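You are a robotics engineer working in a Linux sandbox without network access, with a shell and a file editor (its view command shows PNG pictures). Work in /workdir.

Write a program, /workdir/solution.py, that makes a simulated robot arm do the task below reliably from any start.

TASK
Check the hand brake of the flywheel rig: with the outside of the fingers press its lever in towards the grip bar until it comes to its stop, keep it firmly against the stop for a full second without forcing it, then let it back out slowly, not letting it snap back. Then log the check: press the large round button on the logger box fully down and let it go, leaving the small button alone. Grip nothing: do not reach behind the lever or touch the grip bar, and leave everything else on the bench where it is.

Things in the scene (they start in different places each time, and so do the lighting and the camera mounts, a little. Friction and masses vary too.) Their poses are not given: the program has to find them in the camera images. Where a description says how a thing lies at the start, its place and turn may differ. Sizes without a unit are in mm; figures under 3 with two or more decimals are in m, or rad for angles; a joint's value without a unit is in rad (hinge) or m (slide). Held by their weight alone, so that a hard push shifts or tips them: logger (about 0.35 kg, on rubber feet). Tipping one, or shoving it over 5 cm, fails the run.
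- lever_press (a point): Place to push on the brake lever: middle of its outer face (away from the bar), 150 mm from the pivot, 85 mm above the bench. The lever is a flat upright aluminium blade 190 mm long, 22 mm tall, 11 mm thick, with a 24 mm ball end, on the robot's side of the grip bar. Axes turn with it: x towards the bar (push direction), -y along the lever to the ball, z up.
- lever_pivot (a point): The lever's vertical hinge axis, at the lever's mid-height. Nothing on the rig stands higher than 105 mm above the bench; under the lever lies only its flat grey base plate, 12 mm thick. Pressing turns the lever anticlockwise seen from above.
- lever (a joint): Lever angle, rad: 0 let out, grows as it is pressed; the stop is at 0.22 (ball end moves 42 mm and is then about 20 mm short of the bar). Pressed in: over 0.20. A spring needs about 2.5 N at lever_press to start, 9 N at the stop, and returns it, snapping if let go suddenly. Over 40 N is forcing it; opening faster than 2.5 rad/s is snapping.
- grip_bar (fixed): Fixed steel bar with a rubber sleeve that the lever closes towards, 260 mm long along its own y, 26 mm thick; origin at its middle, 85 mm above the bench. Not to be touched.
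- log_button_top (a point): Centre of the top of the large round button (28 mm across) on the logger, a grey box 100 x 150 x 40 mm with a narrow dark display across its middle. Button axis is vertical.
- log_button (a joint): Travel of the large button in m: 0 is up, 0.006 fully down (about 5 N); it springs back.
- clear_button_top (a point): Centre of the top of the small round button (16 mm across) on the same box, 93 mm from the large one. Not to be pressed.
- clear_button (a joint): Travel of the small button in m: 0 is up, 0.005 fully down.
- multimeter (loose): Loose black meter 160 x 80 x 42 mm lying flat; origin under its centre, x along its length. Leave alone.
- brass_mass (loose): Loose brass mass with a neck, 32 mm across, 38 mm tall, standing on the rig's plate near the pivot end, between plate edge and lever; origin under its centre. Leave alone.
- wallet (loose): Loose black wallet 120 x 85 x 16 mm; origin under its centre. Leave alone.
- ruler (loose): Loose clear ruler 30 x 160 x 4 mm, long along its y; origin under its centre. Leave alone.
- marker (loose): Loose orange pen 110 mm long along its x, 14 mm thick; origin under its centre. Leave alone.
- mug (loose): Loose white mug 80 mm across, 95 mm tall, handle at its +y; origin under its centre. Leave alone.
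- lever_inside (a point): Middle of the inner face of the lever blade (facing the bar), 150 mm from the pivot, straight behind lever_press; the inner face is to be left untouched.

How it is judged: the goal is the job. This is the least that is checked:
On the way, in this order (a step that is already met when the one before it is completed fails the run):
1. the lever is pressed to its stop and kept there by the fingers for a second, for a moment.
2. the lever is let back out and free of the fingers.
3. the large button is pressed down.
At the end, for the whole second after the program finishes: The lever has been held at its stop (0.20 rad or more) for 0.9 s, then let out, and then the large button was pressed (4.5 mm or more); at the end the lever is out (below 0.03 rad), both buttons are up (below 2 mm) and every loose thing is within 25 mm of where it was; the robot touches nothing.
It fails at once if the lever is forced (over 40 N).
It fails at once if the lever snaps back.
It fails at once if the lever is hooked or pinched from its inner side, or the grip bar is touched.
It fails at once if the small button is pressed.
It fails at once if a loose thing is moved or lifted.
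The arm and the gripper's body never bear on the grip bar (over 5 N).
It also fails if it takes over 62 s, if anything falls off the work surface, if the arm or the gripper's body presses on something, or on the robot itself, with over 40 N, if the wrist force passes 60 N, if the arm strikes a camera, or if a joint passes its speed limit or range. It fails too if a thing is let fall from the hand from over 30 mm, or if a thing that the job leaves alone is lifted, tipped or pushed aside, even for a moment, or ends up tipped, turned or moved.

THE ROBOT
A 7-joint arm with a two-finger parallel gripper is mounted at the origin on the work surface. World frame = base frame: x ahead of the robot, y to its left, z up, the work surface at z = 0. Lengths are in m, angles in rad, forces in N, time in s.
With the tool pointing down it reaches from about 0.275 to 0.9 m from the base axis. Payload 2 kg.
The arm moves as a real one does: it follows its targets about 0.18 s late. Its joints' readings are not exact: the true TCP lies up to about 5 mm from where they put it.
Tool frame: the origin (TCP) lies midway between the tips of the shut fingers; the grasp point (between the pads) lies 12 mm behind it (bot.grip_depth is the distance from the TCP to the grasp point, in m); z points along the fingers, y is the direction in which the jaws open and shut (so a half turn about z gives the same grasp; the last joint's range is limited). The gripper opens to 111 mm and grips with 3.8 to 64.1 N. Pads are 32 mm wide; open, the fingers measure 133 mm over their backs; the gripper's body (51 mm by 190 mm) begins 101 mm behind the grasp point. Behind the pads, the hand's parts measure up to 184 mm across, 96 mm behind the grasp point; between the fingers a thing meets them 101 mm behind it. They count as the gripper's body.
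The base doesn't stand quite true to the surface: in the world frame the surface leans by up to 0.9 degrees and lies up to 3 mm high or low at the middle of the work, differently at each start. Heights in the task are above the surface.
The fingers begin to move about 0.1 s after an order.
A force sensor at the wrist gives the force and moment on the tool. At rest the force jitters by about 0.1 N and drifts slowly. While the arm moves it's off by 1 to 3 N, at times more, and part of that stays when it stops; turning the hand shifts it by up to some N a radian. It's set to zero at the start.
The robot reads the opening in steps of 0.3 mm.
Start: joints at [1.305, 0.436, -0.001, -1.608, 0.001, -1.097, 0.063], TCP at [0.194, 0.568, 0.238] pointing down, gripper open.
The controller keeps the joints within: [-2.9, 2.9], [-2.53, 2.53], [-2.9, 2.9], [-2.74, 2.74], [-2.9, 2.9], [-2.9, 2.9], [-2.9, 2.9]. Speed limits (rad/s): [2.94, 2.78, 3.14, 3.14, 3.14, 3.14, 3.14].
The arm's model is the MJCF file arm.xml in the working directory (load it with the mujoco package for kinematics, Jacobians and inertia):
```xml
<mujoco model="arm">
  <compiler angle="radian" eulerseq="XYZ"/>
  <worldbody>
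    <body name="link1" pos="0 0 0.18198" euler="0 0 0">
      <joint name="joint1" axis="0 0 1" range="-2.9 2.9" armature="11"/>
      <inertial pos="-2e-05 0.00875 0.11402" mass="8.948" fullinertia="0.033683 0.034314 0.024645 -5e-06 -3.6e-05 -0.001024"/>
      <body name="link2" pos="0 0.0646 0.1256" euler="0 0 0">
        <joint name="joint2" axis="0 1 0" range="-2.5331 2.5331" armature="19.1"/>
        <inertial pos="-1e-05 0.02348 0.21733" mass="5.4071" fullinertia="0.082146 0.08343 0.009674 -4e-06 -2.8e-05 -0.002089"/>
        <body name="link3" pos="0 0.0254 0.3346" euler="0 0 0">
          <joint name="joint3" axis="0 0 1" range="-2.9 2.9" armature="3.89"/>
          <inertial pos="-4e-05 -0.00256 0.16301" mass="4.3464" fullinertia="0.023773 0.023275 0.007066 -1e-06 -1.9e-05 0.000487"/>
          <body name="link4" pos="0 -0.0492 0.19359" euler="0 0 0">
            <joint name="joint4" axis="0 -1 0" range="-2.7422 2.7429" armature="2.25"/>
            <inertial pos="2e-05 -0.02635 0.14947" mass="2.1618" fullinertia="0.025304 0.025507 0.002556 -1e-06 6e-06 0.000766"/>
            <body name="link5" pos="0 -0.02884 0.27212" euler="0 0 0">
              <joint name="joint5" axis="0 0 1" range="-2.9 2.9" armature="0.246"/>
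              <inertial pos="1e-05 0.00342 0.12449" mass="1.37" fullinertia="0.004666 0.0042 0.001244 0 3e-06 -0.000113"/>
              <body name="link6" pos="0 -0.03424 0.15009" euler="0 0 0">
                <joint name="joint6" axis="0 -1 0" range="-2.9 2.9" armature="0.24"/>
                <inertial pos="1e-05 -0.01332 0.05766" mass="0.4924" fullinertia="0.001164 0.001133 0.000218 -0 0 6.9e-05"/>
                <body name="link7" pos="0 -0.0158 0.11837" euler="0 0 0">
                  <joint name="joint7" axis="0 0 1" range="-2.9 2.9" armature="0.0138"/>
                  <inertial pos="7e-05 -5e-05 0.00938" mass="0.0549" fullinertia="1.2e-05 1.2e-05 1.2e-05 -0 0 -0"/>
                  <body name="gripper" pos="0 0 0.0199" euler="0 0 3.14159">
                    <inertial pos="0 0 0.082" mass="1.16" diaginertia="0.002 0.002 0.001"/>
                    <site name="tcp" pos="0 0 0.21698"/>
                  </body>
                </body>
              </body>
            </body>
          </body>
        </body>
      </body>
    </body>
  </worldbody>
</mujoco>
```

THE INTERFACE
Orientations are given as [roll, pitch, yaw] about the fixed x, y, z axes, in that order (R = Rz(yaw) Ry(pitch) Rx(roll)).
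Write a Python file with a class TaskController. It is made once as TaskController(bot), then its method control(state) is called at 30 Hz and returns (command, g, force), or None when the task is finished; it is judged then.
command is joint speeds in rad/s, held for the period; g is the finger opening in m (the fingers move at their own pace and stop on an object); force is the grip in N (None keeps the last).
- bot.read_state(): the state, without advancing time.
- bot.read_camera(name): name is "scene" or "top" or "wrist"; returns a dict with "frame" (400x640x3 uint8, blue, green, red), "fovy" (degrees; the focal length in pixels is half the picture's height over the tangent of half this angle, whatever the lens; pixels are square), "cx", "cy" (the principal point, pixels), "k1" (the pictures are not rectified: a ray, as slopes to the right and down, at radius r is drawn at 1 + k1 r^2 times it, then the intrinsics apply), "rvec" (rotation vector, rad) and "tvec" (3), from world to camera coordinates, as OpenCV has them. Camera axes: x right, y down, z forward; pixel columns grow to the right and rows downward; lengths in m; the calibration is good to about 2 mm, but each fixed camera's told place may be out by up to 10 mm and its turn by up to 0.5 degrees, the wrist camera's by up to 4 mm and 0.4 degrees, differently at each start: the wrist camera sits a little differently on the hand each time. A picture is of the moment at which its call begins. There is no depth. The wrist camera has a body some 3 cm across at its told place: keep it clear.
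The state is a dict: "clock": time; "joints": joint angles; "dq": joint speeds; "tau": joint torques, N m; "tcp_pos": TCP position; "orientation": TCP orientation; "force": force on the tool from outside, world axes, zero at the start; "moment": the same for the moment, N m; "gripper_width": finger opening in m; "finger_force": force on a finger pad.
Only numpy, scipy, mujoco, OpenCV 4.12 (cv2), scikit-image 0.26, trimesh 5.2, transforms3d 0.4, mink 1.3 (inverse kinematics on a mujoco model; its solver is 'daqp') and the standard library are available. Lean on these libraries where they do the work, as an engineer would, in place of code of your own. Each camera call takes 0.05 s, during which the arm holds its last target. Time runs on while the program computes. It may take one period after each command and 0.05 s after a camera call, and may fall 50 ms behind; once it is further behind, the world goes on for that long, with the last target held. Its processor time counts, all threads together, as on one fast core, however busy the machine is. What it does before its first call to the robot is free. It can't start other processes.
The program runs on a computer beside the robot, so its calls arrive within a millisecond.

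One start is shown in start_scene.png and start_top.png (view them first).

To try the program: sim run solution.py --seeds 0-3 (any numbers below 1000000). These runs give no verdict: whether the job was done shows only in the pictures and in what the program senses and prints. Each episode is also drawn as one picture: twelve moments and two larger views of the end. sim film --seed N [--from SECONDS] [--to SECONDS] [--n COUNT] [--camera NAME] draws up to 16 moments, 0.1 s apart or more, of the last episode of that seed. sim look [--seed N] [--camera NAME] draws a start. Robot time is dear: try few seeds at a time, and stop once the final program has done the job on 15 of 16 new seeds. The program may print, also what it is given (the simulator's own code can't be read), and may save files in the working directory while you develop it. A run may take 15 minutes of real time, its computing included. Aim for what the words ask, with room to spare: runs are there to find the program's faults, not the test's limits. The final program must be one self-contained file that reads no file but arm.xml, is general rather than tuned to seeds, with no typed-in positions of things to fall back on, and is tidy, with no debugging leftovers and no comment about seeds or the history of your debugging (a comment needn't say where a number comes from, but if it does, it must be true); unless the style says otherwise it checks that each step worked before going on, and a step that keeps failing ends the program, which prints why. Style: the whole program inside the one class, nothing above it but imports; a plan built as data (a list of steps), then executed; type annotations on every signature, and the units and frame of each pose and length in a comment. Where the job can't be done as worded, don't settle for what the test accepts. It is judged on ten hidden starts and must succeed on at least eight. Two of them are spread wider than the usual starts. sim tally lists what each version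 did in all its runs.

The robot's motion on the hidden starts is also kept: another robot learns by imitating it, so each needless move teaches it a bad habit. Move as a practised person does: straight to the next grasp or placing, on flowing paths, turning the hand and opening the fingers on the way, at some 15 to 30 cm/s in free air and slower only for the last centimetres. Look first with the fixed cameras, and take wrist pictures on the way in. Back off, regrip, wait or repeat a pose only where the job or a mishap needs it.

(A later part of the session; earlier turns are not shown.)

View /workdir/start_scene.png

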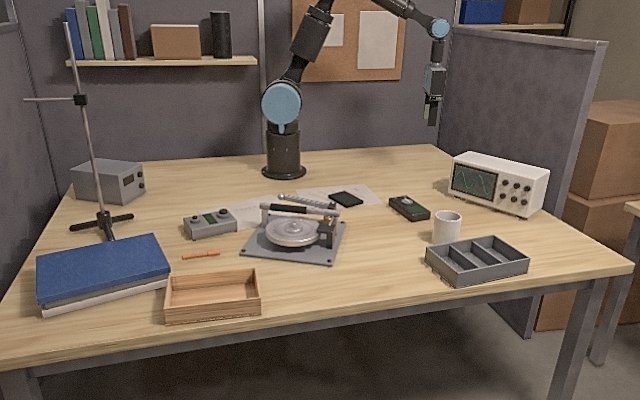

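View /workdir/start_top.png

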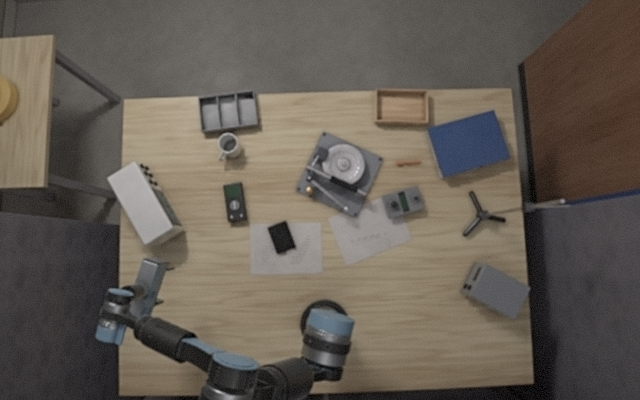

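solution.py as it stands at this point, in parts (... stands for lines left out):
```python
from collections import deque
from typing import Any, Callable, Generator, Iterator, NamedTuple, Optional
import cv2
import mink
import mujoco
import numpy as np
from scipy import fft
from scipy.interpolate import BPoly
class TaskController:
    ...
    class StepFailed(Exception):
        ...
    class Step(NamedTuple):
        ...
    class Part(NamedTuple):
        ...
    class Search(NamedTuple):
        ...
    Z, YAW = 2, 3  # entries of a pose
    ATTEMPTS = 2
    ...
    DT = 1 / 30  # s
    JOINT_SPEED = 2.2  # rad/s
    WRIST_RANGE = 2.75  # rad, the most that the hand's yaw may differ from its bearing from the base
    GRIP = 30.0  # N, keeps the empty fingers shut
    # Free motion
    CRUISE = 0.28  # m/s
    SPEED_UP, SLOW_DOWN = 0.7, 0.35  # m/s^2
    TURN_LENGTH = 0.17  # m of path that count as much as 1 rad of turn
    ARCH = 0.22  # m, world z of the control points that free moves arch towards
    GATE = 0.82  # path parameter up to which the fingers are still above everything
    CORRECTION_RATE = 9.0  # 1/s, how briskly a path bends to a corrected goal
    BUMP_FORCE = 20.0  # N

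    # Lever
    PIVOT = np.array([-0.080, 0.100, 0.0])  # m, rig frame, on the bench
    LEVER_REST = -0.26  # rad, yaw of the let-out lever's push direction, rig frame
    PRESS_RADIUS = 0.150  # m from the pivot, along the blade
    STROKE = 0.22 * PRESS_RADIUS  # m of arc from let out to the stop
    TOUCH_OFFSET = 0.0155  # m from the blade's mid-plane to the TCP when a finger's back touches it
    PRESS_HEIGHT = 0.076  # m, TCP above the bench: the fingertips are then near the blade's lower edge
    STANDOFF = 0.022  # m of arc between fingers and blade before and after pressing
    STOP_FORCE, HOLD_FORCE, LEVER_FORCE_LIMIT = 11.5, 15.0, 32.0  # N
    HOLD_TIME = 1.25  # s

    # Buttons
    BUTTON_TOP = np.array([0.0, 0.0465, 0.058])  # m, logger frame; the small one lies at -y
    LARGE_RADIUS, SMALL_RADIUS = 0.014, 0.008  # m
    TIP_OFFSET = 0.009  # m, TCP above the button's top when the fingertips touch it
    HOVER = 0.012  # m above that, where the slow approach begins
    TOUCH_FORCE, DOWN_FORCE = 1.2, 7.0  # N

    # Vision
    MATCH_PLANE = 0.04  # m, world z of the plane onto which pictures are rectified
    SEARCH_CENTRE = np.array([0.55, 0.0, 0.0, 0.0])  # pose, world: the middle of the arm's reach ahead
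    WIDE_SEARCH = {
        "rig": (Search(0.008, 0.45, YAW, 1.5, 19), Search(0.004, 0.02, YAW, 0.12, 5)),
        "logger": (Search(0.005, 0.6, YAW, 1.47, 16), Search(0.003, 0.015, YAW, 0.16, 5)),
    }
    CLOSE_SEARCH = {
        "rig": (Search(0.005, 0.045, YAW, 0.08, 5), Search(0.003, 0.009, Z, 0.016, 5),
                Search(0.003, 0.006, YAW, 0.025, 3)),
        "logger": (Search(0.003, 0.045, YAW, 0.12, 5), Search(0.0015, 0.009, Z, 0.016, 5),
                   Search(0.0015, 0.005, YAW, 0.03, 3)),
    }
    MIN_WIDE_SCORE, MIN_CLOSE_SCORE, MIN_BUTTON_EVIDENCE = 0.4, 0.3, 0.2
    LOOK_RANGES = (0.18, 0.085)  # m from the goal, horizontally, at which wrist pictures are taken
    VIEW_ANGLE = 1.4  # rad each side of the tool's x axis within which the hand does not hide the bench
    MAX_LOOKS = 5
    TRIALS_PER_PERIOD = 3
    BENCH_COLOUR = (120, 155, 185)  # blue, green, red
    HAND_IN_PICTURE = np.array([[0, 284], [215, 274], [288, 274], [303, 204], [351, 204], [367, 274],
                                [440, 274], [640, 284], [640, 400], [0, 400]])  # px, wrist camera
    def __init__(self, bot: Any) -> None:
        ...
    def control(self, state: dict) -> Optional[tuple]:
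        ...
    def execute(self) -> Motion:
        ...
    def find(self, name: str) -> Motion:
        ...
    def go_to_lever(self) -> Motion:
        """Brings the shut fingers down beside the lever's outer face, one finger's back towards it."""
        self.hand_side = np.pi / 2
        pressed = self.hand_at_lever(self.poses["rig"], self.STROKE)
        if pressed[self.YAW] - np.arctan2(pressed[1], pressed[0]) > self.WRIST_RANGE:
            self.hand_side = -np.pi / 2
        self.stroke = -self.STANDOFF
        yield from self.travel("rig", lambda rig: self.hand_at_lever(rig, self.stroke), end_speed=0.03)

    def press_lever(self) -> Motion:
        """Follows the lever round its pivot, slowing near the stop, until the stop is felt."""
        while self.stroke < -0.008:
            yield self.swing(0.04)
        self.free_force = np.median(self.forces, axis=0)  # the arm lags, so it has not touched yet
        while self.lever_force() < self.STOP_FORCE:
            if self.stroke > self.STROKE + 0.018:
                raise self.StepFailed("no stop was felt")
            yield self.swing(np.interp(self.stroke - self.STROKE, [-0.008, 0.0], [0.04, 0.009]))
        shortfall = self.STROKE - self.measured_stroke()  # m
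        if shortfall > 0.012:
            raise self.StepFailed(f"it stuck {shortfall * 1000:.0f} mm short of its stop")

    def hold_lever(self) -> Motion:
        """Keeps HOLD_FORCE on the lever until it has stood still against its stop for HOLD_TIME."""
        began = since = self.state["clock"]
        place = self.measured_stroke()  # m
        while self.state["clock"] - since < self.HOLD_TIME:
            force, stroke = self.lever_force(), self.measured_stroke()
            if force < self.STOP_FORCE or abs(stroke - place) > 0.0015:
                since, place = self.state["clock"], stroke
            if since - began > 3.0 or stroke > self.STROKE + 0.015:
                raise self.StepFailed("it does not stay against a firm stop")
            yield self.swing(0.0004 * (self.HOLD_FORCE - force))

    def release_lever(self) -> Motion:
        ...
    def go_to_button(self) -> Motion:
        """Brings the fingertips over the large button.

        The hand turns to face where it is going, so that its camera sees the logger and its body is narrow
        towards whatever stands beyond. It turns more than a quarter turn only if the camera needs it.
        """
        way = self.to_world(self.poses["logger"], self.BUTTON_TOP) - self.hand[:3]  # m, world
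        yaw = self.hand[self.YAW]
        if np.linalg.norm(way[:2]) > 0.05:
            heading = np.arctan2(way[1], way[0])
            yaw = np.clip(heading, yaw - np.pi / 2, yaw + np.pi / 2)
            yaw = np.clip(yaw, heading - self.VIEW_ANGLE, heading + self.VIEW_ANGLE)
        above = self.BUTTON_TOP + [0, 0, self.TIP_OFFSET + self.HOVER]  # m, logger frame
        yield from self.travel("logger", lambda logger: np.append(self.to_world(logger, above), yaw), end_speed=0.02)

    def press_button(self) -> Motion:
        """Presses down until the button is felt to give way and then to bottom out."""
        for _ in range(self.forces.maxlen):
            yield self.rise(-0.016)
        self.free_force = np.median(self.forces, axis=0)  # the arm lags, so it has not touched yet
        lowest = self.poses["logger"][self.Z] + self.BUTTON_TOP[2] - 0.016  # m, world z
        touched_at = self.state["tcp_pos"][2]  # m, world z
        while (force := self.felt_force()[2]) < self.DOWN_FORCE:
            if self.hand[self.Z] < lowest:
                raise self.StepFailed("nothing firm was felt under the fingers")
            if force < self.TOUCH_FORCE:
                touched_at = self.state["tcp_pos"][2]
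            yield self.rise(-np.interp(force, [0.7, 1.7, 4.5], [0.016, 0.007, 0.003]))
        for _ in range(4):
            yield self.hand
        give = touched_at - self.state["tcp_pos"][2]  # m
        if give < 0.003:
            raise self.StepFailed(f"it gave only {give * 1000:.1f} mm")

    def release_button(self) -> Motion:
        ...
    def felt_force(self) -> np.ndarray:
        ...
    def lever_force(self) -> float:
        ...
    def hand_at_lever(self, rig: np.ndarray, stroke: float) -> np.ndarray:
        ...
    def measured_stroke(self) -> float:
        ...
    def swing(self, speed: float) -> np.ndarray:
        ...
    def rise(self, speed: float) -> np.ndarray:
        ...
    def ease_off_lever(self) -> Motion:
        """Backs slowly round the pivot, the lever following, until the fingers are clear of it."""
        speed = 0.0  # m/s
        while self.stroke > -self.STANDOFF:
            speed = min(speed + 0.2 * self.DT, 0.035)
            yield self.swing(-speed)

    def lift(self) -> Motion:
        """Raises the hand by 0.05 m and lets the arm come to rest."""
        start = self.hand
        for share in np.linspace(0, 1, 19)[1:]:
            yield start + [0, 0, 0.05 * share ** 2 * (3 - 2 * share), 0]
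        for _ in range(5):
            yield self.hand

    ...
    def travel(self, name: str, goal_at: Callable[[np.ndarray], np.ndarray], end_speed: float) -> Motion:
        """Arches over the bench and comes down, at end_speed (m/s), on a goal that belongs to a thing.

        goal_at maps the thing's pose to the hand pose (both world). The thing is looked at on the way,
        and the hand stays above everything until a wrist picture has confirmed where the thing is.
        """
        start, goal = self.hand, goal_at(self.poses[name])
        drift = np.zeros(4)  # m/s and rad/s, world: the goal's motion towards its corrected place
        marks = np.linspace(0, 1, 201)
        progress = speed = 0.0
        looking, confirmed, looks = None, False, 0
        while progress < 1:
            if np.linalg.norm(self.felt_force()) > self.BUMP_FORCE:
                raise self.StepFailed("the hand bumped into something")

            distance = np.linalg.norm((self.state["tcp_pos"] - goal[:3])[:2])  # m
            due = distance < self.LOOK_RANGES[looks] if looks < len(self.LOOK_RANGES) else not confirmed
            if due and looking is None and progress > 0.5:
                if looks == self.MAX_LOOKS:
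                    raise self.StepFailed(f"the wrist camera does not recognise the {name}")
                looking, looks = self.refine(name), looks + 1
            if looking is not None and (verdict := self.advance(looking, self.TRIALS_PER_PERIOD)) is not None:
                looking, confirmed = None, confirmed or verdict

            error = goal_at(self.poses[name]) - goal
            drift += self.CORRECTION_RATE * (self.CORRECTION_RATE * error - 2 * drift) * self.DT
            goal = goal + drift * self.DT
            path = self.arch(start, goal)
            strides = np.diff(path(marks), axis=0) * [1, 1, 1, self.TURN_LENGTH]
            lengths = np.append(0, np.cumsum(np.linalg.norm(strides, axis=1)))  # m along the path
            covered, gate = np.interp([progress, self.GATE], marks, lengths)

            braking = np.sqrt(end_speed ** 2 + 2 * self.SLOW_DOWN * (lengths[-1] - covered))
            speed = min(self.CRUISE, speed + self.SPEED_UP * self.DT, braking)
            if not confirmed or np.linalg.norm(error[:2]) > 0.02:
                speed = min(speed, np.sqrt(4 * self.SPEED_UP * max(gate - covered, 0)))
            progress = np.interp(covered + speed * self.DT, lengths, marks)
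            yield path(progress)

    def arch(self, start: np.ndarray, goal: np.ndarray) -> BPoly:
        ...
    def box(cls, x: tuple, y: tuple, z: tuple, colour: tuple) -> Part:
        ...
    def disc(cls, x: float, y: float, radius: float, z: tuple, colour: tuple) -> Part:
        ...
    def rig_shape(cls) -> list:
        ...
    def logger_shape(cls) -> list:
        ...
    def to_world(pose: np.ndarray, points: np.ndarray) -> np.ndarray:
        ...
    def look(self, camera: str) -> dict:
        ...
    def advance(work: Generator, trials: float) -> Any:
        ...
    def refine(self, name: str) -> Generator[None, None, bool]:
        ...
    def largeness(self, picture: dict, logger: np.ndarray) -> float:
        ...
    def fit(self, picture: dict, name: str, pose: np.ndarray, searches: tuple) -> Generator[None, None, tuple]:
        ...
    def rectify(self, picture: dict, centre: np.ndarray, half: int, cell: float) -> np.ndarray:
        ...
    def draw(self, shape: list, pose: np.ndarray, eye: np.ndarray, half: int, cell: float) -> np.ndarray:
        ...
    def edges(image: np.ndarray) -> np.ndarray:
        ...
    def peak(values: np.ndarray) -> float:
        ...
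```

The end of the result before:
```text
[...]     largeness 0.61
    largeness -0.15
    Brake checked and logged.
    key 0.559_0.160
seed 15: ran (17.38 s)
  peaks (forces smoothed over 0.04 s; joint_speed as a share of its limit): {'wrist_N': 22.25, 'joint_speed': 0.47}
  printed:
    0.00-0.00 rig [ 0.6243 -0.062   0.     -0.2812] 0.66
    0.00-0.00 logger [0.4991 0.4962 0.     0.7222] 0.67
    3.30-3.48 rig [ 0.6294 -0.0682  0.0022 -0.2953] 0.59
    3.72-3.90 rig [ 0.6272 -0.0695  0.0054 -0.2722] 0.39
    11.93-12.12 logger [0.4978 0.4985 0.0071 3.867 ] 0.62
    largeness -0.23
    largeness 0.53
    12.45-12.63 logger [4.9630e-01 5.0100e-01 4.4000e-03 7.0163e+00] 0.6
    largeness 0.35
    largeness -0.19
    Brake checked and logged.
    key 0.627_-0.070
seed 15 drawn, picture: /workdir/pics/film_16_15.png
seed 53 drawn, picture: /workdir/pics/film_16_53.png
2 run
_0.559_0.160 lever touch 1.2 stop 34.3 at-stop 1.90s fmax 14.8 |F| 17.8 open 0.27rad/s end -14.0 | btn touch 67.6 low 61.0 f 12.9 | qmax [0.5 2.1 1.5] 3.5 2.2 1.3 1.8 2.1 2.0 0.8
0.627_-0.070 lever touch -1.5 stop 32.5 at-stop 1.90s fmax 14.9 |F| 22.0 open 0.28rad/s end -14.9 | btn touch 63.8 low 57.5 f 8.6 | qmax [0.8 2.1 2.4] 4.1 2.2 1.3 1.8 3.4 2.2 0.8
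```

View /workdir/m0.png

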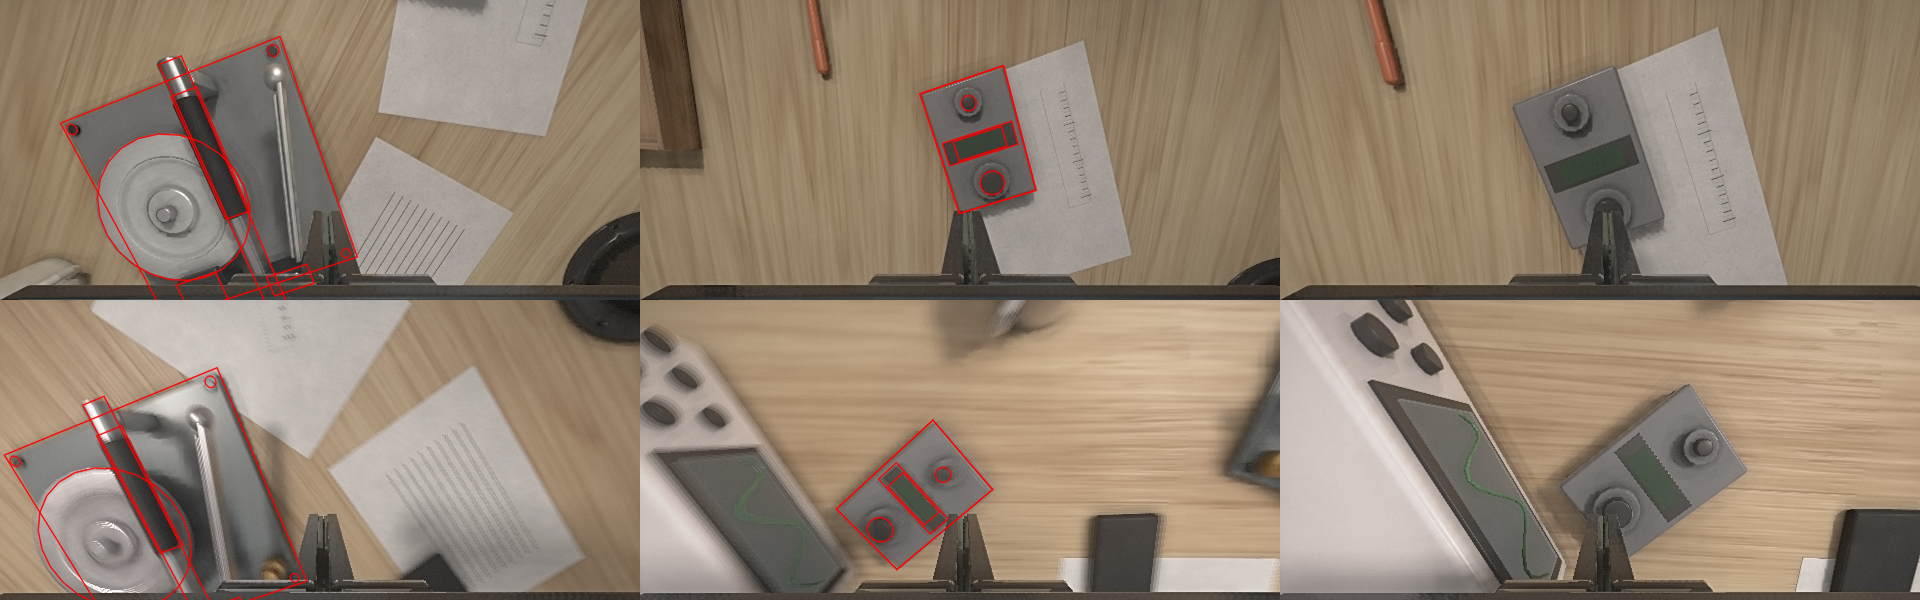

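```bash
cd /workdir; python - <<'E'
s=open('solution.py').read()
def rep(a,b,n=1):
    global s
    assert s.count(a)==n,a
    s=s.replace(a,b)
rep("    BUMP_FORCE = 20.0  # N\n","""    MAX_AIM_ERROR = 0.02  # m of correction still to be made with which the gate may be passed
    LIFT = 0.05  # m
    BUMP_FORCE, FREE_FORCE = 20.0, 5.0  # N: a collision; the most that untouched fingers seem to feel
""")
rep("np.linalg.norm(error[:2]) > 0.02:","np.linalg.norm(error[:2]) > self.MAX_AIM_ERROR:")
rep("> 5.0:\n","> self.FREE_FORCE:\n",2)
rep("Raises the hand by 0.05 m","Raises the hand by LIFT"); rep("0.05 * share","self.LIFT * share")
rep("    STOP_FORCE, HOLD","""    CLEAR_GAP = 0.008  # m of arc short of the blade, up to which the force sensor is zeroed
    STOP_TOLERANCE = 0.012  # m of arc by which the felt stop may differ from the seen one
    SWING_SPEED, CREEP_SPEED, RELEASE_SPEED = 0.04, 0.009, 0.035  # m/s
    CREEP_ZONE = 0.008  # m of arc before the stop over which the swing slows to a creep
    HOLD_GAIN = 0.0004  # m/s per N
    HOLD_PLAY = 0.0015  # m of arc within which the lever counts as still
    STOP_FORCE, HOLD""")
rep("    HOLD_TIME = 1.25  # s\n","    HOLD_TIME, SETTLE_TIME = 1.25, 3.0  # s\n")
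rep("""        while self.stroke < -0.008:
            yield self.swing(0.04)
""","""        while self.stroke < -self.CLEAR_GAP:
            yield self.swing(self.SWING_SPEED)
""")
rep("self.STROKE + 0.018:","self.STROKE + 1.5 * self.STOP_TOLERANCE:  # the arm gives under the load")
rep("[-0.008, 0.0], [0.04, 0.009]))","[-self.CREEP_ZONE, 0.0],\n                                       [self.SWING_SPEED, self.CREEP_SPEED]))")
rep("shortfall > 0.012","shortfall > self.STOP_TOLERANCE")
rep("> 0.0015:","> self.HOLD_PLAY:")
rep("since - began > 3.0 or stroke > self.STROKE + 0.015","since - began > self.SETTLE_TIME or stroke > self.STROKE + self.STOP_TOLERANCE")
rep("0.0004 * (","self.HOLD_GAIN * (")
rep("speed = min(speed + 0.2 * self.DT, 0.035)","speed = min(speed + self.RELEASE_SPEED / 5, self.RELEASE_SPEED)")
rep("end_speed=0.03)","self.RELEASE_SPEED)".replace("RELEASE","SWING"))
rep("end_speed=0.02)","\n                               self.PRESS_SPEEDS[0])"); rep("yaw), \n","yaw),\n")
rep("> 0.05:\n","> 0.05:  # m; a new attempt starts over the button and needs no turn\n")
rep("    TOUCH_FORCE, DOWN_FORCE = 1.2, 7.0  # N\n","""    PRESS_FORCES = (0.7, 1.7, 4.5)  # N felt, and ...
    PRESS_SPEEDS = (0.016, 0.007, 0.003)  # ... the m/s of descent at each
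    TOUCH_FORCE, DOWN_FORCE = 1.2, 8.0  # N
    MIN_GIVE = 0.003  # m that the fingers must sink after the touch for it to have been the button
    MAX_DEPTH = 0.016  # m that the TCP may be sent below the button's top
""")
rep("self.rise(-0.016)","self.rise(-self.PRESS_SPEEDS[0])")
rep("[0.7, 1.7, 4.5], [0.016, 0.007, 0.003]","self.PRESS_FORCES, self.PRESS_SPEEDS")
rep("self.BUTTON_TOP[2] - 0.016","self.BUTTON_TOP[2] - self.MAX_DEPTH")
rep("give < 0.003","give < self.MIN_GIVE")
rep("# m, TCP above the button's top when the fingertips touch it","# m, TCP above the button's seen top when the fingertips touch it, on average")
rep("        progress = speed = 0.0\n","        progress = speed = 0.0  # path parameter, 0 to 1; m/s\n")
open('solution.py','w').write(s)
E
awk 'length>120' solution.py; sed -n 45,290p solution.py; sim run solution.py --seeds 1000-1007
```

```text
        cell: float  # m per pixel of the rectified picture
        reach: float  # m searched each way along world x and y
        axis: int  # the pose entry that is also varied: Z or YAW
        span: float  # m or rad searched each way along that entry
        trials: int  # values tried over that span

    Z, YAW = 2, 3  # entries of a pose
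    ATTEMPTS = 2

    # Arm
    DT = 1 / 30  # s
    JOINT_SPEED = 2.2  # rad/s
    WRIST_RANGE = 2.75  # rad, the most that the hand's yaw may differ from its bearing from the base
    GRIP = 30.0  # N, keeps the empty fingers shut

    # Free motion
    CRUISE = 0.28  # m/s
    SPEED_UP, SLOW_DOWN = 0.7, 0.35  # m/s^2
    TURN_LENGTH = 0.17  # m of path that count as much as 1 rad of turn
    ARCH = 0.22  # m, world z of the control points that free moves arch towards
    GATE = 0.82  # path parameter up to which the fingers are still above everything
    CORRECTION_RATE = 9.0  # 1/s, how briskly a path bends to a corrected goal
    MAX_AIM_ERROR = 0.02  # m of correction still to be made with which the gate may be passed
    LIFT = 0.05  # m
    BUMP_FORCE, FREE_FORCE = 20.0, 5.0  # N: a collision; the most that untouched fingers seem to feel

    # Lever
    PIVOT = np.array([-0.080, 0.100, 0.0])  # m, rig frame, on the bench
    LEVER_REST = -0.26  # rad, yaw of the let-out lever's push direction, rig frame
    PRESS_RADIUS = 0.150  # m from the pivot, along the blade
    STROKE = 0.22 * PRESS_RADIUS  # m of arc from let out to the stop
    TOUCH_OFFSET = 0.0155  # m from the blade's mid-plane to the TCP when a finger's back touches it
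    PRESS_HEIGHT = 0.076  # m, TCP above the bench: the fingertips are then near the blade's lower edge
    STANDOFF = 0.022  # m of arc between fingers and blade before and after pressing
    CLEAR_GAP = 0.008  # m of arc short of the blade, up to which the force sensor is zeroed
    STOP_TOLERANCE = 0.012  # m of arc by which the felt stop may differ from the seen one
    SWING_SPEED, CREEP_SPEED, RELEASE_SPEED = 0.04, 0.009, 0.035  # m/s
    CREEP_ZONE = 0.008  # m of arc before the stop over which the swing slows to a creep
    HOLD_GAIN = 0.0004  # m/s per N
    HOLD_PLAY = 0.0015  # m of arc within which the lever counts as still
    STOP_FORCE, HOLD_FORCE, LEVER_FORCE_LIMIT = 11.5, 15.0, 32.0  # N
    HOLD_TIME, SETTLE_TIME = 1.25, 3.0  # s

    # Buttons
    BUTTON_TOP = np.array([0.0, 0.0465, 0.058])  # m, logger frame; the small one lies at -y
    LARGE_RADIUS, SMALL_RADIUS = 0.014, 0.008  # m
    TIP_OFFSET = 0.009  # m, TCP above the button's seen top when the fingertips touch it, on average
    HOVER = 0.012  # m above that, where the slow approach begins
    PRESS_FORCES = (0.7, 1.7, 4.5)  # N felt, and ...
    PRESS_SPEEDS = (0.016, 0.007, 0.003)  # ... the m/s of descent at each
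    TOUCH_FORCE, DOWN_FORCE = 1.2, 8.0  # N
    MIN_GIVE = 0.003  # m that the fingers must sink after the touch for it to have been the button
    MAX_DEPTH = 0.016  # m that the TCP may be sent below the button's top

    # Vision
    MATCH_PLANE = 0.04  # m, world z of the plane onto which pictures are rectified
    SEARCH_CENTRE = np.array([0.55, 0.0, 0.0, 0.0])  # pose, world: the middle of the arm's reach ahead
    WIDE_SEARCH = {
        "rig": (Search(0.008, 0.45, YAW, 1.5, 19), Search(0.004, 0.02, YAW, 0.12, 5)),
        "logger": (Search(0.005, 0.6, YAW, 1.47, 16), Search(0.003, 0.015, YAW, 0.16, 5)),
    }
    CLOSE_SEARCH = {
        "rig": (Search(0.005, 0.045, YAW, 0.08, 5), Search(0.003, 0.009, Z, 0.016, 5),
                Search(0.003, 0.006, YAW, 0.025, 3)),
        "logger": (Search(0.003, 0.045, YAW, 0.12, 5), Search(0.0015, 0.009, Z, 0.016, 5),
                   Search(0.0015, 0.005, YAW, 0.03, 3)),
    }
    MIN_WIDE_SCORE, MIN_CLOSE_SCORE, MIN_BUTTON_EVIDENCE = 0.4, 0.3, 0.2
    LOOK_RANGES = (0.18, 0.085)  # m from the goal, horizontally, at which wrist pictures are taken
    VIEW_ANGLE = 1.4  # rad each side of the tool's x axis within which the hand does not hide the bench
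    MAX_LOOKS = 5
    TRIALS_PER_PERIOD = 3
    BENCH_COLOUR = (120, 155, 185)  # blue, green, red
    HAND_IN_PICTURE = np.array([[0, 284], [215, 274], [288, 274], [303, 204], [351, 204], [367, 274],
                                [440, 274], [640, 284], [640, 400], [0, 400]])  # px, wrist camera

    def __init__(self, bot: Any) -> None:
        cv2.setNumThreads(1)
        self.bot = bot
        self.shapes = {"rig": self.rig_shape(), "logger": self.logger_shape()}
        self.poses: dict = {}  # name -> pose, world

        model = mujoco.MjModel.from_xml_path("arm.xml")
        self.arm = mink.Configuration(model)  # holds the joint targets
        self.tcp_task = mink.FrameTask("tcp", "site", position_cost=1.0, orientation_cost=1.0)
        self.posture_task = mink.PostureTask(model, cost=np.array([0, 0, 0.02, 0, 0.02, 0, 0]))
        self.posture_task.set_target(np.zeros(model.nq))
        speed_limits = {model.joint(i).name: self.JOINT_SPEED for i in range(model.njnt)}
        self.limits = [mink.ConfigurationLimit(model), mink.VelocityLimit(model, speed_limits)]

        self.state: dict = {}
        self.hand = np.zeros(4)  # commanded hand pose, world
        self.forces: deque = deque(maxlen=8)  # latest wrist forces, N, world axes
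        self.free_force = np.zeros(3)  # wrist force with nothing touched, N, world axes
        self.stroke = 0.0  # m of arc commanded round the pivot; 0 touches the let-out lever
        self.hand_side = 0.0  # rad, the hand's yaw relative to the lever's push direction

        self.plan = [
            self.Step("find the rig", lambda: self.find("rig")),
            self.Step("find the logger", lambda: self.find("logger")),
            self.Step("go to the lever", self.go_to_lever, self.lift),
            self.Step("press the lever to its stop", self.press_lever, self.ease_off_lever, rewind=1),
            self.Step("hold the lever at its stop", self.hold_lever, self.ease_off_lever, rewind=2),
            self.Step("let the lever out", self.release_lever),
            self.Step("go to the large button", self.go_to_button, self.lift),
            self.Step("press the large button", self.press_button, self.lift, rewind=1),
            self.Step("let the button go", self.release_button),
        ]
        self.program = self.execute()

    # ---------------------------------------------------------------- execution

    def control(self, state: dict) -> Optional[tuple]:
        """Returns (joint speeds in rad/s, finger opening in m, grip in N), or None when finished."""
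        self.state = state
        self.forces.append(state["force"])
        hand = next(self.program, None)
        if hand is None:
            return None
        self.hand = hand
        self.tcp_task.set_target(mink.SE3.from_rotation_and_translation(
            mink.SO3.from_rpy_radians(np.pi, 0.0, hand[self.YAW]), hand[:3]))
        speeds = mink.solve_ik(self.arm, [self.tcp_task, self.posture_task], self.DT, "daqp",
                               damping=1e-6, limits=self.limits)
        self.arm.integrate_inplace(speeds, self.DT)
        return speeds, 0.0, self.GRIP

    def execute(self) -> Motion:
        """Runs the plan; a step that keeps failing ends it."""
        self.arm.update(self.state["joints"])
        self.hand = np.append(self.state["tcp_pos"], self.state["orientation"][2])
        failures = [0] * len(self.plan)
        index = 0
        while index < len(self.plan):
            step = self.plan[index]
            try:
                yield from step.action()
                index += 1
            except self.StepFailed as reason:
                print(f"Could not {step.name}: {reason}.")
                failures[index] += 1
                if step.back_off is not None:
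                    yield from step.back_off()
                if step.rewind is None or failures[index] == self.ATTEMPTS:
                    print("Giving up.")
                    return
                index -= step.rewind
        print("Brake checked and logged.")

    # ---------------------------------------------------------------- steps

    def find(self, name: str) -> Motion:
        """Locates a thing in the top camera's picture, anywhere in front of the robot."""
        for _ in range(self.MAX_LOOKS):
            fitting = self.fit(self.look("top"), name, self.SEARCH_CENTRE, self.WIDE_SEARCH[name])
            self.poses[name], score = self.advance(fitting, np.inf)
            if score > self.MIN_WIDE_SCORE:
                return
            yield self.hand
        raise self.StepFailed(f"nothing in the top picture looks like it (score {score:.2f})")

    def go_to_lever(self) -> Motion:
        """Brings the shut fingers down beside the lever's outer face, one finger's back towards it."""
        self.hand_side = np.pi / 2
        pressed = self.hand_at_lever(self.poses["rig"], self.STROKE)
        if pressed[self.YAW] - np.arctan2(pressed[1], pressed[0]) > self.WRIST_RANGE:
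            self.hand_side = -np.pi / 2
        self.stroke = -self.STANDOFF
        yield from self.travel("rig", lambda rig: self.hand_at_lever(rig, self.stroke), self.SWING_SPEED)

    def press_lever(self) -> Motion:
        """Follows the lever round its pivot, slowing near the stop, until the stop is felt."""
        while self.stroke < -self.CLEAR_GAP:
            yield self.swing(self.SWING_SPEED)
        self.free_force = np.median(self.forces, axis=0)  # the arm lags, so it has not touched yet
        while self.lever_force() < self.STOP_FORCE:
            if self.stroke > self.STROKE + 1.5 * self.STOP_TOLERANCE:  # the arm gives under the load
                raise self.StepFailed("no stop was felt")
            yield self.swing(np.interp(self.stroke - self.STROKE, [-self.CREEP_ZONE, 0.0],
                                       [self.SWING_SPEED, self.CREEP_SPEED]))
        shortfall = self.STROKE - self.measured_stroke()  # m
        if shortfall > self.STOP_TOLERANCE:
            raise self.StepFailed(f"it stuck {shortfall * 1000:.0f} mm short of its stop")

    def hold_lever(self) -> Motion:
        """Keeps HOLD_FORCE on the lever until it has stood still against its stop for HOLD_TIME."""
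        began = since = self.state["clock"]
        place = self.measured_stroke()  # m
        while self.state["clock"] - since < self.HOLD_TIME:
            force, stroke = self.lever_force(), self.measured_stroke()
            if force < self.STOP_FORCE or abs(stroke - place) > self.HOLD_PLAY:
                since, place = self.state["clock"], stroke
            if since - began > self.SETTLE_TIME or stroke > self.STROKE + self.STOP_TOLERANCE:
                raise self.StepFailed("it does not stay against a firm stop")
            yield self.swing(self.HOLD_GAIN * (self.HOLD_FORCE - force))

    def release_lever(self) -> Motion:
        """Lets the lever out and checks that it no longer bears on the fingers."""
        yield from self.ease_off_lever()
        if np.linalg.norm(np.mean(list(self.forces)[-3:], axis=0) - self.free_force) > self.FREE_FORCE:
            raise self.StepFailed("something still bears on the fingers")

    def go_to_button(self) -> Motion:
        """Brings the fingertips over the large button.

        The hand turns to face where it is going, so that its camera sees the logger and its body is narrow
        towards whatever stands beyond. It turns more than a quarter turn only if the camera needs it.
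        """
        way = self.to_world(self.poses["logger"], self.BUTTON_TOP) - self.hand[:3]  # m, world
        yaw = self.hand[self.YAW]
        if np.linalg.norm(way[:2]) > 0.05:  # m; a new attempt starts over the button and needs no turn
            heading = np.arctan2(way[1], way[0])
            yaw = np.clip(heading, yaw - np.pi / 2, yaw + np.pi / 2)
            yaw = np.clip(yaw, heading - self.VIEW_ANGLE, heading + self.VIEW_ANGLE)
        above = self.BUTTON_TOP + [0, 0, self.TIP_OFFSET + self.HOVER]  # m, logger frame
        yield from self.travel("logger", lambda logger: np.append(self.to_world(logger, above), yaw),
                               self.PRESS_SPEEDS[0])

    def press_button(self) -> Motion:
        """Presses down until the button is felt to give way and then to bottom out."""
        for _ in range(self.forces.maxlen):
            yield self.rise(-self.PRESS_SPEEDS[0])
        self.free_force = np.median(self.forces, axis=0)  # the arm lags, so it has not touched yet
        lowest = self.poses["logger"][self.Z] + self.BUTTON_TOP[2] - self.MAX_DEPTH  # m, world z
        touched_at = self.state["tcp_pos"][2]  # m, world z
        while (force := self.felt_force()[2]) < self.DOWN_FORCE:
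            if self.hand[self.Z] < lowest:
                raise self.StepFailed("nothing firm was felt under the fingers")
            if force < self.TOUCH_FORCE:
                touched_at = self.state["tcp_pos"][2]
            yield self.rise(-np.interp(force, self.PRESS_FORCES, self.PRESS_SPEEDS))
        for _ in range(4):
            yield self.hand
        give = touched_at - self.state["tcp_pos"][2]  # m
        if give < self.MIN_GIVE:
            raise self.StepFailed(f"it gave only {give * 1000:.1f} mm")

    def release_button(self) -> Motion:
        """Lifts off the button and checks that the fingers are free."""
        yield from self.lift()
        if np.linalg.norm(self.felt_force()) > self.FREE_FORCE:
            raise self.StepFailed("something still bears on the fingers")

    # ---------------------------------------------------------------- contact

    def felt_force(self) -> np.ndarray:
seed 1000: ran (15.03 s, 0.07 s of it while the program computed)
  peaks (forces smoothed over 0.04 s; joint_speed as a share of its limit): {'wrist_N': 21.12, 'joint_speed': 0.37}
  printed:
    Brake checked and logged.
seed 1001: ran (14.97 s)
  peaks (forces smoothed over 0.04 s; joint_speed as a share of its limit): {'wrist_N': 19.25, 'joint_speed': 0.24}
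  printed:
    Brake checked and logged.
seed 1002: ran (16.06 s, 0.06 s of it while the program computed)
  peaks (forces smoothed over 0.04 s; joint_speed as a share of its limit): {'wrist_N': 21.15, 'joint_speed': 0.23}
  printed:
    Brake checked and logged.
seed 1003: ran (15.37 s, 0.07 s of it while the program computed)
  peaks (forces smoothed over 0.04 s; joint_speed as a share of its limit): {'wrist_N': 19.41, 'joint_speed': 0.22}
  printed:
    Brake checked and logged.
seed 1004: ran (15.87 s)
  peaks (forces smoothed over 0.04 s; joint_speed as a share of its limit): {'wrist_N': 19.98, 'joint_speed': 0.24}
  printed:
    Brake checked and logged.
seed 1005: ran (14.67 s)
  peaks (forces smoothed over 0.04 s; joint_speed as a share of its limit): {'wrist_N': 22.39, 'joint_speed': 0.36}
  printed:
    Brake checked and logged.
seed 1006: ran (15.03 s)
  peaks (forces smoothed over 0.04 s; joint_speed as a share of its limit): {'wrist_N': 21.87, 'joint_speed': 0.34}
  printed:
    Brake checked and logged.
seed 1007: ran (15.57 s, 0.07 s of it while the program computed)
  peaks (forces smoothed over 0.04 s; joint_speed as a share of its limit): {'wrist_N': 23.1, 'joint_speed': 0.25}
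  printed:
    Brake checked and logged.
seed 1000 drawn, picture: /workdir/pics/film_24_1000.png
seed 1001 drawn, picture: /workdir/pics/film_24_1001.png
seed 1002 drawn, picture: /workdir/pics/film_24_1002.png
seed 1003 drawn, picture: /workdir/pics/film_24_1003.png
seed 1004 drawn, picture: /workdir/pics/film_24_1004.png
seed 1005 drawn, picture: /workdir/pics/film_24_1005.png
seed 1006 drawn, picture: /workdir/pics/film_24_1006.png
seed 1007 drawn, picture: /workdir/pics/film_24_1007.png
8 run
```

```bash
cd /workdir; sim run solution.py --seeds 1008-1015; python -c "
import cv2,glob,numpy as np
a=[cv2.resize(cv2.imread(glob.glob(f'pics/film_*_{s}.png')[0])[675:],None,fx=.6,fy=.6,interpolation=cv2.INTER_AREA) for s in range(1000,1016)]
a+=[a[0]*0]*2
cv2.imwrite('m0.png',np.vstack([np.hstack(a[r*3:r*3+3]) for r in range(6)]))"; sim tally
```

View /workdir/m0.png

View /workdir/pics/film_24_1005.png

```text
seed 1008: ran (15.8 s, 0.07 s of it while the program computed)
  peaks (forces smoothed over 0.04 s; joint_speed as a share of its limit): {'wrist_N': 17.71, 'joint_speed': 0.25}
  printed:
    Brake checked and logged.
seed 1009: ran (15.99 s, 0.06 s of it while the program computed)
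  peaks (forces smoothed over 0.04 s; joint_speed as a share of its limit): {'wrist_N': 20.95, 'joint_speed': 0.24}
  printed:
    Brake checked and logged.
seed 1010: ran (13.92 s, 0.06 s of it while the program computed)
  peaks (forces smoothed over 0.04 s; joint_speed as a share of its limit): {'wrist_N': 21.75, 'joint_speed': 0.41}
  printed:
    Brake checked and logged.
seed 1011: ran (16.07 s, 0.07 s of it while the program computed)
  peaks (forces smoothed over 0.04 s; joint_speed as a share of its limit): {'wrist_N': 21.07, 'joint_speed': 0.27}
  printed:
    Brake checked and logged.
seed 1012: ran (15.9 s)
  peaks (forces smoothed over 0.04 s; joint_speed as a share of its limit): {'wrist_N': 23.21, 'joint_speed': 0.33}
  printed:
    Brake checked and logged.
seed 1013: ran (16.47 s)
  peaks (forces smoothed over 0.04 s; joint_speed as a share of its limit): {'wrist_N': 18.14, 'joint_speed': 0.21}
  printed:
    Brake checked and logged.
seed 1014: ran (15.82 s, 0.08 s of it while the program computed)
  peaks (forces smoothed over 0.04 s; joint_speed as a share of its limit): {'wrist_N': 18.74, 'joint_speed': 0.41}
  printed:
    Brake checked and logged.
seed 1015: ran (14.75 s, 0.08 s of it while the program computed)
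  peaks (forces smoothed over 0.04 s; joint_speed as a share of its limit): {'wrist_N': 19.7, 'joint_speed': 0.27}
  printed:
    Brake checked and logged.
seed 1008 drawn, picture: /workdir/pics/film_32_1008.png
seed 1009 drawn, picture: /workdir/pics/film_32_1009.png
seed 1010 drawn, picture: /workdir/pics/film_32_1010.png
seed 1011 drawn, picture: /workdir/pics/film_32_1011.png
seed 1012 drawn, picture: /workdir/pics/film_32_1012.png
seed 1013 drawn, picture: /workdir/pics/film_32_1013.png
seed 1014 drawn, picture: /workdir/pics/film_32_1014.png
seed 1015 drawn, picture: /workdir/pics/film_32_1015.png
8 run
version 1, dev/probe.py: 4 runs, on seeds 0-3; peak wrist force 0 N, highest fall 0 mm, largest shift of a thing to be left alone 0 mm
version 2, dev/survey.py: 1 runs, on seeds 3; peak wrist force 1 N, highest fall 0 mm, largest shift of a thing to be left alone 0 mm
version 3, dev/logged.py: 1 runs, on seeds 3; peak wrist force 21 N, highest fall 0 mm, largest shift of a thing to be left alone 0 mm
version 4, dev/logged.py: 4 runs, on seeds 0,47,53,78; peak wrist force 37 N, highest fall 0 mm, largest shift of a thing to be left alone 0 mm
version 5, dev/logged.py: 4 runs, on seeds 0,37,53,96; peak wrist force 21 N, highest fall 0 mm, largest shift of a thing to be left alone 0 mm
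version 6, dev/forced.py: 2 runs, on seeds 15,53; peak wrist force 22 N, highest fall 0 mm, largest shift of a thing to be left alone 0 mm
version 7, solution.py as it stands: 16 runs, on seeds 1000-1015; peak wrist force 23 N, highest fall 0 mm, largest shift of a thing to be left alone 0 mm
```

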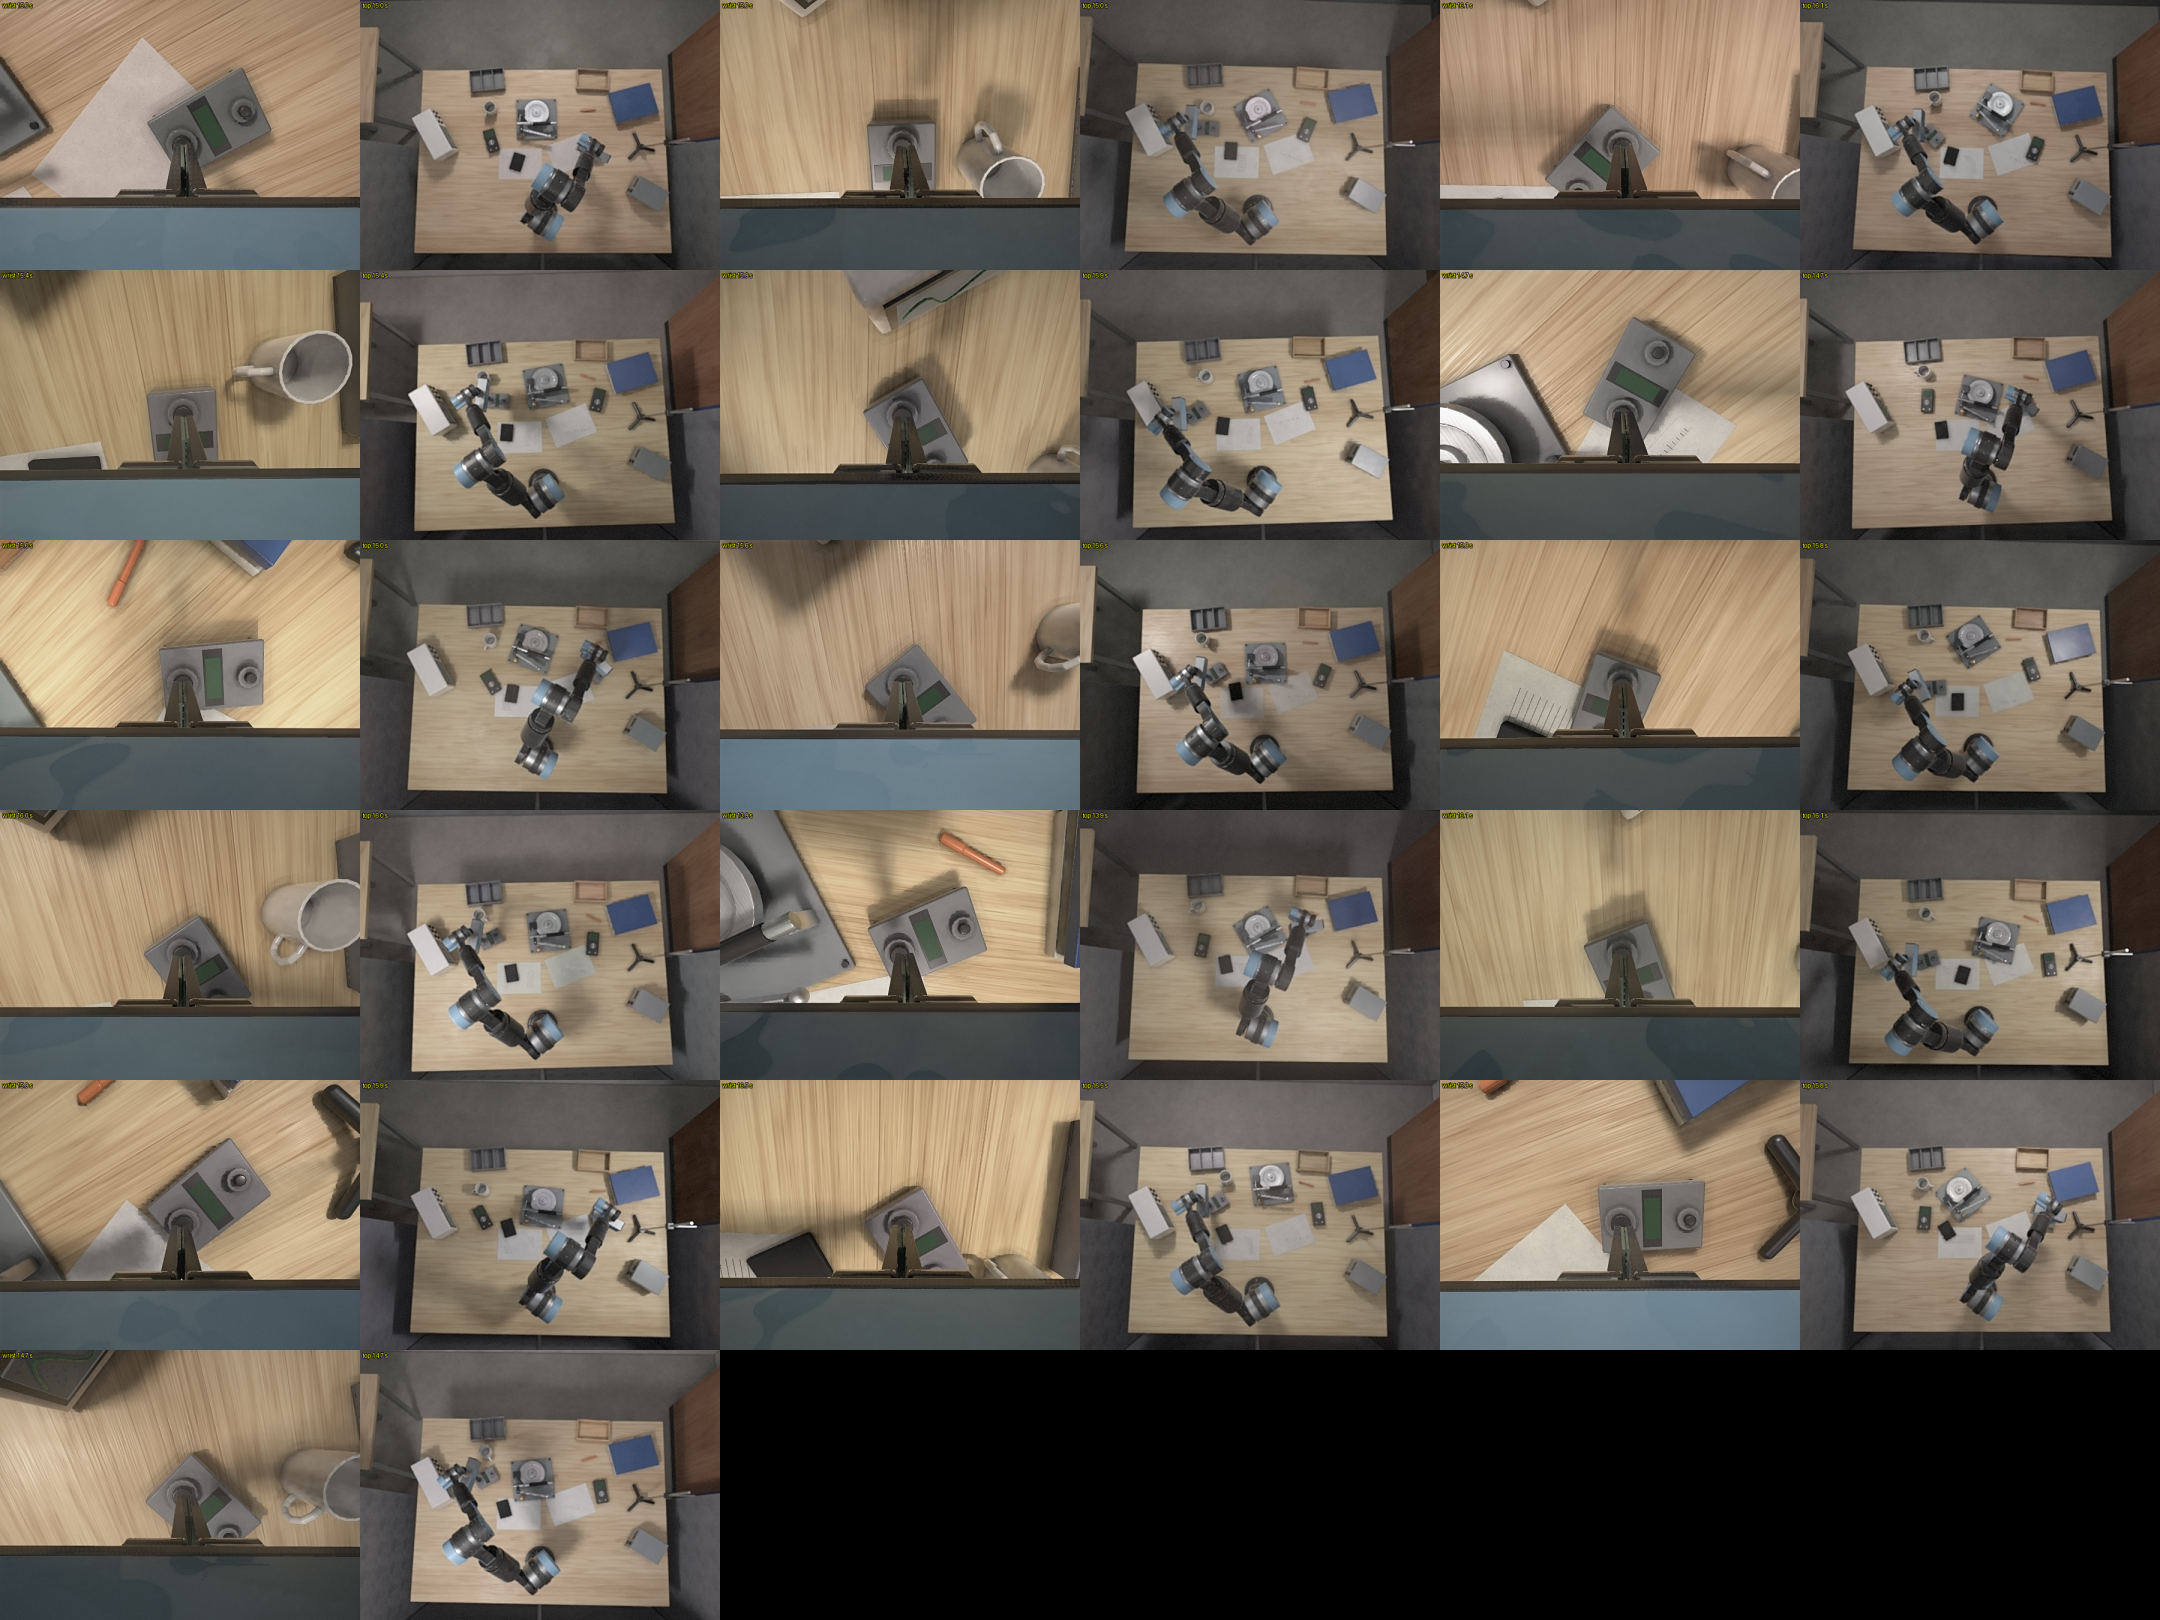

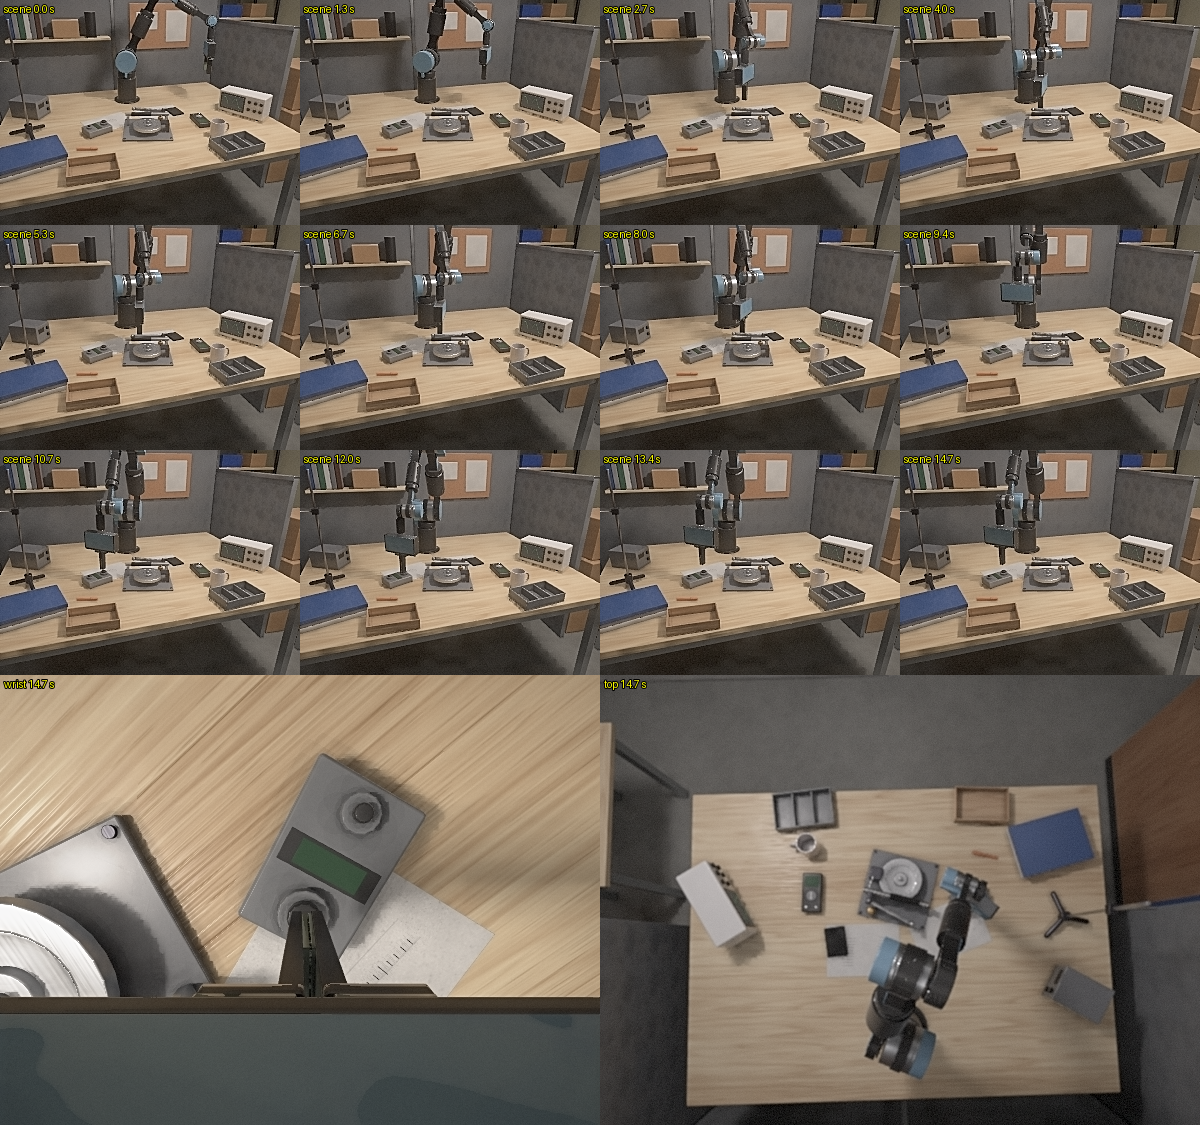

